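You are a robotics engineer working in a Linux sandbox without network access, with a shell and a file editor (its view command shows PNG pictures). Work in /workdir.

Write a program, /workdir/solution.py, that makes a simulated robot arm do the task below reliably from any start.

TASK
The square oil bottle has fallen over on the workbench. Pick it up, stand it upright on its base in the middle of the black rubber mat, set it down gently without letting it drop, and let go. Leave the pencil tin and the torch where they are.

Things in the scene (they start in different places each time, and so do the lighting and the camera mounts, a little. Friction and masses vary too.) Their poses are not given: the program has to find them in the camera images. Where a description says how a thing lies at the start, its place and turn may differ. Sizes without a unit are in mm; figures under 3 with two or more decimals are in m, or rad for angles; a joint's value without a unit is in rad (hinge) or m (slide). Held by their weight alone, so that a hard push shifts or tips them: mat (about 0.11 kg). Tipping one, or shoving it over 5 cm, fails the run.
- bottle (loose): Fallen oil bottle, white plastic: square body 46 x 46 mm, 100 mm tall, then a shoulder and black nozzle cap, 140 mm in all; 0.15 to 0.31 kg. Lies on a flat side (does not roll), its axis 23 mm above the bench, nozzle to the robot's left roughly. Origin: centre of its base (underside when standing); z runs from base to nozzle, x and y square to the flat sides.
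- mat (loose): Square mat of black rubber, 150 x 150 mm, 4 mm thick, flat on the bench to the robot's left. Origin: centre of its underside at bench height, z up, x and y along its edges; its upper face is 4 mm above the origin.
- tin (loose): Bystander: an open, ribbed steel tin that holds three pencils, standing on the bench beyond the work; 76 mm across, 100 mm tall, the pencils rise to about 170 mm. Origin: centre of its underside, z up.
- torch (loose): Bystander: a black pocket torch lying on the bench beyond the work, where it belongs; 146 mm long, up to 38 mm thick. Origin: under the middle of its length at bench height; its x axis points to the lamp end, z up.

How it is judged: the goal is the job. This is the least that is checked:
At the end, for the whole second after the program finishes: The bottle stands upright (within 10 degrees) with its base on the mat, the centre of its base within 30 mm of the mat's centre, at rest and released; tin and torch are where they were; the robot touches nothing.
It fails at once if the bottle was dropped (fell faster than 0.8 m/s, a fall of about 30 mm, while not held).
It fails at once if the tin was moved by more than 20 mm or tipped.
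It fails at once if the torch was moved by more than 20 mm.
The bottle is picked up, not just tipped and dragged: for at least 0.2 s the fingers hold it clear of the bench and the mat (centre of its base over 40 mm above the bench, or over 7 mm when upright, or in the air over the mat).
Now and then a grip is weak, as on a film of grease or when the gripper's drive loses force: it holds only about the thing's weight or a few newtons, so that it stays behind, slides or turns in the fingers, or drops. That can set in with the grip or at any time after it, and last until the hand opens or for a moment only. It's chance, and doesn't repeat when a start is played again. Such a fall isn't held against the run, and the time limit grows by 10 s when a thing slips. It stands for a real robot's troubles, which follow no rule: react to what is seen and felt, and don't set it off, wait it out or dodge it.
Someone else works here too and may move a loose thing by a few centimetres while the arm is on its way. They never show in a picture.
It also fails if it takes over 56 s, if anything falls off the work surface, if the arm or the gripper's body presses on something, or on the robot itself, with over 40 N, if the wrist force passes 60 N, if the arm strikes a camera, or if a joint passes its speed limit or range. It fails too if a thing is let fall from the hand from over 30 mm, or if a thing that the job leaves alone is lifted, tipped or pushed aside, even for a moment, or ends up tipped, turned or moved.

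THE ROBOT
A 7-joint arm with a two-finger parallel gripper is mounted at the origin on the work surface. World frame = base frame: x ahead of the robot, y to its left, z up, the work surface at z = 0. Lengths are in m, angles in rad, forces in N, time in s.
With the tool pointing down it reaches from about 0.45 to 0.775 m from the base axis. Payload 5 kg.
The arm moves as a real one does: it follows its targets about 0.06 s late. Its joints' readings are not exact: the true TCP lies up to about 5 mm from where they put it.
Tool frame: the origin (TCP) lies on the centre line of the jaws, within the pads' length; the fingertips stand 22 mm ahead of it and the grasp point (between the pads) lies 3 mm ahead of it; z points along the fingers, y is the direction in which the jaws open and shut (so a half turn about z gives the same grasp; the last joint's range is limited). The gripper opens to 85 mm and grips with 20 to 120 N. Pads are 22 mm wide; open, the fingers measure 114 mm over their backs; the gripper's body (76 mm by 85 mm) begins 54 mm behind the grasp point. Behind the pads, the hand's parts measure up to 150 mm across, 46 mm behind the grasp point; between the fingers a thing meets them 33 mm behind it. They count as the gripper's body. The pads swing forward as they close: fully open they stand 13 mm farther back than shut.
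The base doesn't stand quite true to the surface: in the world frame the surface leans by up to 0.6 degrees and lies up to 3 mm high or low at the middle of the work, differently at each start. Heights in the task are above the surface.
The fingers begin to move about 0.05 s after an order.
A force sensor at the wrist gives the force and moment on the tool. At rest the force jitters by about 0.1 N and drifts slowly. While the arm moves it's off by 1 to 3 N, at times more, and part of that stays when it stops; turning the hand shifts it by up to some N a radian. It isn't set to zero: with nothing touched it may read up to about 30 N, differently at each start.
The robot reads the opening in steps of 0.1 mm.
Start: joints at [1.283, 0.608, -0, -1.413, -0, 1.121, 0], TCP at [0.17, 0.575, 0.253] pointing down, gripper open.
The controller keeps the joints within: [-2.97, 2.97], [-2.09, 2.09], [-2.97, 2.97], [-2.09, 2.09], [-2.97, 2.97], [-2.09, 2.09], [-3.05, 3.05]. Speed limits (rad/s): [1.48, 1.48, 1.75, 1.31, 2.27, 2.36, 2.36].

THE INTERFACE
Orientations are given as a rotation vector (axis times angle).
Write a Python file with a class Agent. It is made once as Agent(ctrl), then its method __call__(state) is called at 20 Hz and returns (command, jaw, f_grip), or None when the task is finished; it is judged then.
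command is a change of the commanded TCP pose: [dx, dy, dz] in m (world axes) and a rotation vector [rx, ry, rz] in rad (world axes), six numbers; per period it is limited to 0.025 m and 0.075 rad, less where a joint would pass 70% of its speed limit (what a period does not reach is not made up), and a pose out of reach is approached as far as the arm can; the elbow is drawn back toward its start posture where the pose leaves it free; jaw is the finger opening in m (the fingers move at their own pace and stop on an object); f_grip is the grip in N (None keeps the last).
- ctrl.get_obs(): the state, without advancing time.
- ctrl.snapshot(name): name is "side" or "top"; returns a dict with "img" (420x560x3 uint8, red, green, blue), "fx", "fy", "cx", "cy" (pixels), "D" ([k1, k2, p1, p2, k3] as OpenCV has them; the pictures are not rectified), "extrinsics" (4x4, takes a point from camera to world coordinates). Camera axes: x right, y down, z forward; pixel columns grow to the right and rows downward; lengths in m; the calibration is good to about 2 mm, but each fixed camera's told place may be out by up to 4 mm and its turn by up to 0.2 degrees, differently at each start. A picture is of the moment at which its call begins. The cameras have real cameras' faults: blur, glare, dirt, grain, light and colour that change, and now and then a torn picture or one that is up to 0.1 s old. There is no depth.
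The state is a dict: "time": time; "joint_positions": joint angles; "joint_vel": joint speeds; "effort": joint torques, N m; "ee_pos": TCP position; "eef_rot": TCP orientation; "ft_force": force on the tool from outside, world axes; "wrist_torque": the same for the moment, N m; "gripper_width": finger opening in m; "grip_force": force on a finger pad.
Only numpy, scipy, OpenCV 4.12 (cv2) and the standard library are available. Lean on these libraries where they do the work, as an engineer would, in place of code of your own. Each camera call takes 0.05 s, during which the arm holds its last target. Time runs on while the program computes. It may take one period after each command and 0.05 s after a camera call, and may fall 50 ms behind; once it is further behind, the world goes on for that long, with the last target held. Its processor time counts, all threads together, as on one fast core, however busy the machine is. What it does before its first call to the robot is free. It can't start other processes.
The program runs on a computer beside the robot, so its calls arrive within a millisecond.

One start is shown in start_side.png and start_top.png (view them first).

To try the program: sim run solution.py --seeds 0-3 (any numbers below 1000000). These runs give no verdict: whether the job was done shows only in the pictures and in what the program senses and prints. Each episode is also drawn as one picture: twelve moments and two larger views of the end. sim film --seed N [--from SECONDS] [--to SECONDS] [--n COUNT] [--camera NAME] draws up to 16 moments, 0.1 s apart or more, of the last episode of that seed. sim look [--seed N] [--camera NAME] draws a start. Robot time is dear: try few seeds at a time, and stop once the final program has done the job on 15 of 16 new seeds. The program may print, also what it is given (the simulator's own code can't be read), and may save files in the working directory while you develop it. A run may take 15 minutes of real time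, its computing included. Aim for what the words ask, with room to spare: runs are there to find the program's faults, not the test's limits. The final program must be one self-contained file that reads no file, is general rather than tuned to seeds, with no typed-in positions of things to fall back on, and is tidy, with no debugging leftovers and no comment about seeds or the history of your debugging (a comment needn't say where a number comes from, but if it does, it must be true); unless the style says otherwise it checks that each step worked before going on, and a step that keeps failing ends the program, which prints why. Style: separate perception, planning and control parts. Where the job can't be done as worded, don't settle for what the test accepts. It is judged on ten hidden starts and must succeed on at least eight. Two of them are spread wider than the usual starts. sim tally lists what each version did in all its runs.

View /workdir/start_side.png

View /workdir/start_top.png

```bash
cd /workdir; ls -la; sim --help; python3 -V; nproc
```

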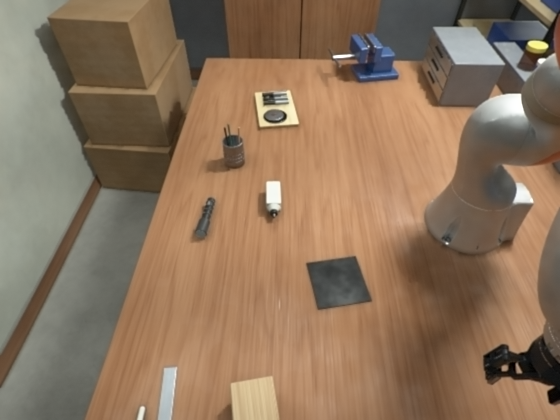

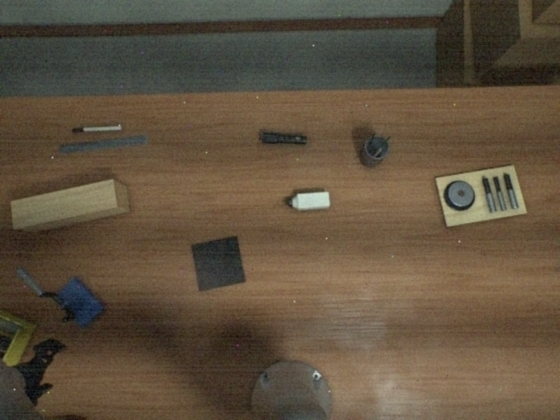

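```text
total 556
drwxr-xr-x  3 agent agent   4096 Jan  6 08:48 .
drwxr-xr-x 23 root  root    4096 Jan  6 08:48 ..
drwxr-xr-x  2 agent agent   4096 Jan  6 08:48 pics
-rw-r--r--  1 agent agent 240374 Jan  1  1970 start_side.png
-rw-r--r--  1 agent agent 314043 Jan  1  1970 start_top.png
usage: sim [-h] {run,look,film,tally} ...

positional arguments:
  {run,look,film,tally}

options:
  -h, --help            show this help message and exit
Python 3.13.15
4
```

```bash
cd /workdir; for c in run look film tally; do sim $c --help; done; ls pics; sim tally
```

```text
usage: sim run [-h] [--seeds SEEDS] [--film] program

positional arguments:
  program

options:
  -h, --help     show this help message and exit
  --seeds SEEDS
  --film
usage: sim look [-h] [--seed SEED] [--camera CAMERA]

options:
  -h, --help       show this help message and exit
  --seed SEED
  --camera CAMERA
usage: sim film [-h] [--seed SEED] [--from START] [--to STOP] [--n N]
                [--camera CAMERA]

options:
  -h, --help       show this help message and exit
  --seed SEED
  --from START
  --to STOP
  --n N
  --camera CAMERA
usage: sim tally [-h] [program]

positional arguments:
  program

options:
  -h, --help  show this help message and exit
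no runs yet
```

```bash
cd /workdir; mkdir -p data; cat > probe.py <<'E'
import numpy as np, pickle, time, os
class Agent:
    def __init__(s, ctrl): s.c=ctrl
    def __call__(s, st):
        sn=[(n,s.c.snapshot(n)) for n in ("top","side")*3]
        k=len(os.listdir('data'))
        pickle.dump((st,sn),open(f'data/start_{k}_{os.getpid()}.pkl','wb'))
        np.set_printoptions(precision=4,suppress=True)
        print(st)
        for n,d in sn[:2]: print(n,{a:b for a,b in d.items() if a!='img'})
        return None
E
sim run probe.py --seeds 0-5; ls data pics
```

```text
seed 0: ran (1.6 s)
  peaks (forces smoothed over 0.04 s; joint_speed as a share of its limit): {'wrist_N': 0.03, 'joint_speed': 0.0}
  printed:
    {'time': 0.0, 'joint_positions': array([ 1.283 ,  0.6078,  0.    , -1.4132, -0.    ,  1.1206,  0.    ]), 'joint_vel': array([-0.0005, -0.    , -0.0005,  0.0004,  0.0004,  0.0013,  0.0003]), 'effort': array([ -0.139 , -58.0794,  -0.5409,  23.8884,  -0.6554,   0.0115,
             0.0261]), 'ee_pos': array([0.1703, 0.5753, 0.2533]), 'eef_rot': array([-2.517 , -1.8799, -0.0001]), 'ft_force': array([  5.7288,  11.176 , -18.7303]), 'wrist_torque': array([ 0.2811, -0.3467, -0.122 ]), 'grip_force': 0.0, 'gripper_width': 0.08539799999999999}
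    top {'fx': 372.89000000000004, 'fy': 372.89000000000004, 'cx': 279.5, 'cy': 209.5, 'D': array([-0.05,  0.06,  0.  ,  0.  ,  0.  ]), 'extrinsics': array([[-0.0059, -0.9867,  0.1625,  0.3932],
           [-1.    ,  0.0064,  0.0026,  0.0045],
           [-0.0036, -0.1625, -0.9867,  1.1757],
           [ 0.    ,  0.    ,  0.    ,  1.    ]])}
    side {'fx': 374.24333333333334, 'fy': 374.24333333333334, 'cx': 279.5, 'cy': 209.5, 'D': array([-0.05,  0.06,  0.  ,  0.  ,  0.  ]), 'extrinsics': array([[-0.9986, -0.0479,  0.0243,  0.553 ],
           [-0.052 ,  0.75  , -0.6593,  0.7611],
           [ 0.0133, -0.6597, -0.7514,  0.9069],
           [ 0.    ,  0.    ,  0.    ,  1.    ]])}
seed 1: ran (1.6 s)
  peaks (forces smoothed over 0.04 s; joint_speed as a share of its limit): {'wrist_N': 0.03, 'joint_speed': 0.0}
  printed:
    {'time': 0.0, 'joint_positions': array([ 1.283 ,  0.6078,  0.    , -1.4132,  0.    ,  1.1206, -0.    ]), 'joint_vel': array([-0.0004, -0.0001,  0.0008,  0.0009,  0.0002,  0.0009,  0.0005]), 'effort': array([ -0.4825, -57.7618,  -0.6884,  24.0403,  -0.6476,  -0.0008,
             0.0257]), 'ee_pos': array([0.1703, 0.5753, 0.2533]), 'eef_rot': array([ 2.517 ,  1.8799, -0.0001]), 'ft_force': array([  1.71  , -10.5365,  -4.8267]), 'wrist_torque': array([-0.1186,  0.0311, -0.1197]), 'grip_force': 0.0, 'gripper_width': 0.08539799999999999}
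    top {'fx': 372.89000000000004, 'fy': 372.89000000000004, 'cx': 279.5, 'cy': 209.5, 'D': array([-0.05,  0.06,  0.  ,  0.  ,  0.  ]), 'extrinsics': array([[-0.02  , -0.9864,  0.1629,  0.3879],
           [-0.9998,  0.0201, -0.0011,  0.0215],
           [-0.0021, -0.1629, -0.9866,  1.1971],
           [ 0.    ,  0.    ,  0.    ,  1.    ]])}
    side {'fx': 374.24333333333334, 'fy': 374.24333333333334, 'cx': 279.5, 'cy': 209.5, 'D': array([-0.05,  0.06,  0.  ,  0.  ,  0.  ]), 'extrinsics': array([[-0.9999, -0.0079,  0.0153,  0.5599],
           [-0.016 ,  0.7523, -0.6586,  0.7812],
           [-0.0064, -0.6588, -0.7523,  0.9138],
           [ 0.    ,  0.    ,  0.    ,  1.    ]])}
seed 2: ran (1.6 s)
  peaks (forces smoothed over 0.04 s; joint_speed as a share of its limit): {'wrist_N': 0.03, 'joint_speed': 0.0}
  printed:
    {'time': 0.0, 'joint_positions': array([ 1.283 ,  0.6078,  0.    , -1.4132, -0.    ,  1.1206,  0.    ]), 'joint_vel': array([ 0.0002, -0.0002,  0.0006, -0.0004,  0.0002,  0.0006,  0.0001]), 'effort': array([ -0.0559, -58.1414,  -0.5302,  23.8615,  -0.6434,   0.0186,
            -0.0045]), 'ee_pos': array([0.1703, 0.5753, 0.2533]), 'eef_rot': array([ 2.517,  1.88 , -0.   ]), 'ft_force': array([ -0.4268,  -4.112 , -16.0425]), 'wrist_torque': array([ 0.1286,  0.2258, -0.0621]), 'grip_force': 0.0, 'gripper_width': 0.08539799999999999}
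    top {'fx': 372.89000000000004, 'fy': 372.89000000000004, 'cx': 279.5, 'cy': 209.5, 'D': array([-0.05,  0.06,  0.  ,  0.  ,  0.  ]), 'extrinsics': array([[ 0.0147, -0.9858,  0.1675,  0.3855],
           [-0.9997, -0.018 , -0.0182,  0.0304],
           [ 0.021 , -0.1671, -0.9857,  1.1979],
           [ 0.    ,  0.    ,  0.    ,  1.    ]])}
    side {'fx': 374.24333333333334, 'fy': 374.24333333333334, 'cx': 279.5, 'cy': 209.5, 'D': array([-0.05,  0.06,  0.  ,  0.  ,  0.  ]), 'extrinsics': array([[-0.9981, -0.0472,  0.0403,  0.5464],
           [-0.062 ,  0.7548, -0.653 ,  0.7769],
           [ 0.0004, -0.6543, -0.7563,  0.9403],
           [ 0.    ,  0.    ,  0.    ,  1.    ]])}
seed 3: ran (1.6 s)
  peaks (forces smoothed over 0.04 s; joint_speed as a share of its limit): {'wrist_N': 0.02, 'joint_speed': 0.0}
  printed:
    {'time': 0.0, 'joint_positions': array([ 1.283 ,  0.6078, -0.    , -1.4132,  0.    ,  1.1206,  0.    ]), 'joint_vel': array([-0.    ,  0.0005,  0.0001, -0.0002, -0.0001, -0.0003,  0.0001]), 'effort': array([  0.494 , -58.0734,  -0.2643,  23.857 ,  -0.6221,   0.0308,
             0.0316]), 'ee_pos': array([0.1703, 0.5753, 0.2533]), 'eef_rot': array([-2.517 , -1.8799,  0.    ]), 'ft_force': array([ 5.2393, -0.0886,  0.3574]), 'wrist_torque': array([ 0.0001, -0.0702, -0.0412]), 'grip_force': 0.0, 'gripper_width': 0.08539799999999999}
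    top {'fx': 372.89000000000004, 'fy': 372.89000000000004, 'cx': 279.5, 'cy': 209.5, 'D': array([-0.05,  0.06,  0.  ,  0.  ,  0.  ]), 'extrinsics': array([[ 0.0232, -0.989 ,  0.1463,  0.389 ],
           [-0.9997, -0.0214,  0.0141,  0.0184],
           [-0.0108, -0.1466, -0.9891,  1.196 ],
           [ 0.    ,  0.    ,  0.    ,  1.    ]])}
    side {'fx': 374.24333333333334, 'fy': 374.24333333333334, 'cx': 279.5, 'cy': 209.5, 'D': array([-0.05,  0.06,  0.  ,  0.  ,  0.  ]), 'extrinsics': array([[-0.9988, -0.0336,  0.0361,  0.5235],
           [-0.0492,  0.7302, -0.6815,  0.7855],
           [-0.0035, -0.6824, -0.7309,  0.8992],
           [ 0.    ,  0.    ,  0.    ,  1.    ]])}
seed 4: ran (1.6 s)
  peaks (forces smoothed over 0.04 s; joint_speed as a share of its limit): {'wrist_N': 0.05, 'joint_speed': 0.0}
  printed:
    {'time': 0.0, 'joint_positions': array([ 1.283 ,  0.6078,  0.    , -1.4132,  0.    ,  1.1206, -0.    ]), 'joint_vel': array([-0.0001, -0.0002, -0.0003,  0.0001,  0.0005, -0.0001, -0.0001]), 'effort': array([ -0.3252, -57.7937,  -0.6525,  24.0162,  -0.6724,   0.0267,
            -0.0114]), 'ee_pos': array([0.1703, 0.5753, 0.2533]), 'eef_rot': array([-2.517, -1.88 ,  0.   ]), 'ft_force': array([-12.9628,  -1.0228,  -3.9564]), 'wrist_torque': array([ 0.0174,  0.4056, -0.1392]), 'grip_force': 0.0, 'gripper_width': 0.08539799999999999}
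    top {'fx': 372.89000000000004, 'fy': 372.89000000000004, 'cx': 279.5, 'cy': 209.5, 'D': array([-0.05,  0.06,  0.  ,  0.  ,  0.  ]), 'extrinsics': array([[ 0.0131, -0.9859,  0.167 ,  0.3857],
           [-0.9998, -0.011 ,  0.0137,  0.0102],
           [-0.0117, -0.1672, -0.9859,  1.2041],
           [ 0.    ,  0.    ,  0.    ,  1.    ]])}
    side {'fx': 374.24333333333334, 'fy': 374.24333333333334, 'cx': 279.5, 'cy': 209.5, 'D': array([-0.05,  0.06,  0.  ,  0.  ,  0.  ]), 'extrinsics': array([[-0.9999,  0.0007, -0.0141,  0.5735],
           [ 0.0097,  0.7567, -0.6537,  0.7559],
           [ 0.0102, -0.6537, -0.7566,  0.9304],
           [ 0.    ,  0.    ,  0.    ,  1.    ]])}
seed 5: ran (1.6 s)
  peaks (forces smoothed over 0.04 s; joint_speed as a share of its limit): {'wrist_N': 0.04, 'joint_speed': 0.0}
  printed:
    {'time': 0.0, 'joint_positions': array([ 1.283 ,  0.6078,  0.    , -1.4132,  0.    ,  1.1206, -0.    ]), 'joint_vel': array([-0.0002, -0.0006,  0.0001, -0.0001,  0.0005, -0.001 , -0.0003]), 'effort': array([ -0.1666, -58.21  ,  -0.5648,  23.8079,  -0.6674,   0.0143,
             0.0377]), 'ee_pos': array([0.1703, 0.5753, 0.2533]), 'eef_rot': array([-2.517, -1.88 ,  0.   ]), 'ft_force': array([  2.6262, -13.1702,  -2.5503]), 'wrist_torque': array([-0.7787, -0.2585,  0.542 ]), 'grip_force': 0.0, 'gripper_width': 0.08539799999999999}
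    top {'fx': 372.89000000000004, 'fy': 372.89000000000004, 'cx': 279.5, 'cy': 209.5, 'D': array([-0.05,  0.06,  0.  ,  0.  ,  0.  ]), 'extrinsics': array([[-0.0147, -0.9874,  0.1578,  0.3871],
           [-0.9999,  0.0133, -0.0103,  0.0231],
           [ 0.0081, -0.1579, -0.9874,  1.1863],
           [ 0.    ,  0.    ,  0.    ,  1.    ]])}
    side {'fx': 374.24333333333334, 'fy': 374.24333333333334, 'cx': 279.5, 'cy': 209.5, 'D': array([-0.05,  0.06,  0.  ,  0.  ,  0.  ]), 'extrinsics': array([[-0.9995, -0.0078,  0.031 ,  0.5366],
           [-0.0263,  0.7488, -0.6623,  0.7696],
           [-0.0181, -0.6628, -0.7486,  0.9242],
           [ 0.    ,  0.    ,  0.    ,  1.    ]])}
6 run
data:
start_0_893.pkl
start_1_891.pkl
start_2_889.pkl
start_3_890.pkl
start_4_2155.pkl
start_5_2158.pkl

pics:
```

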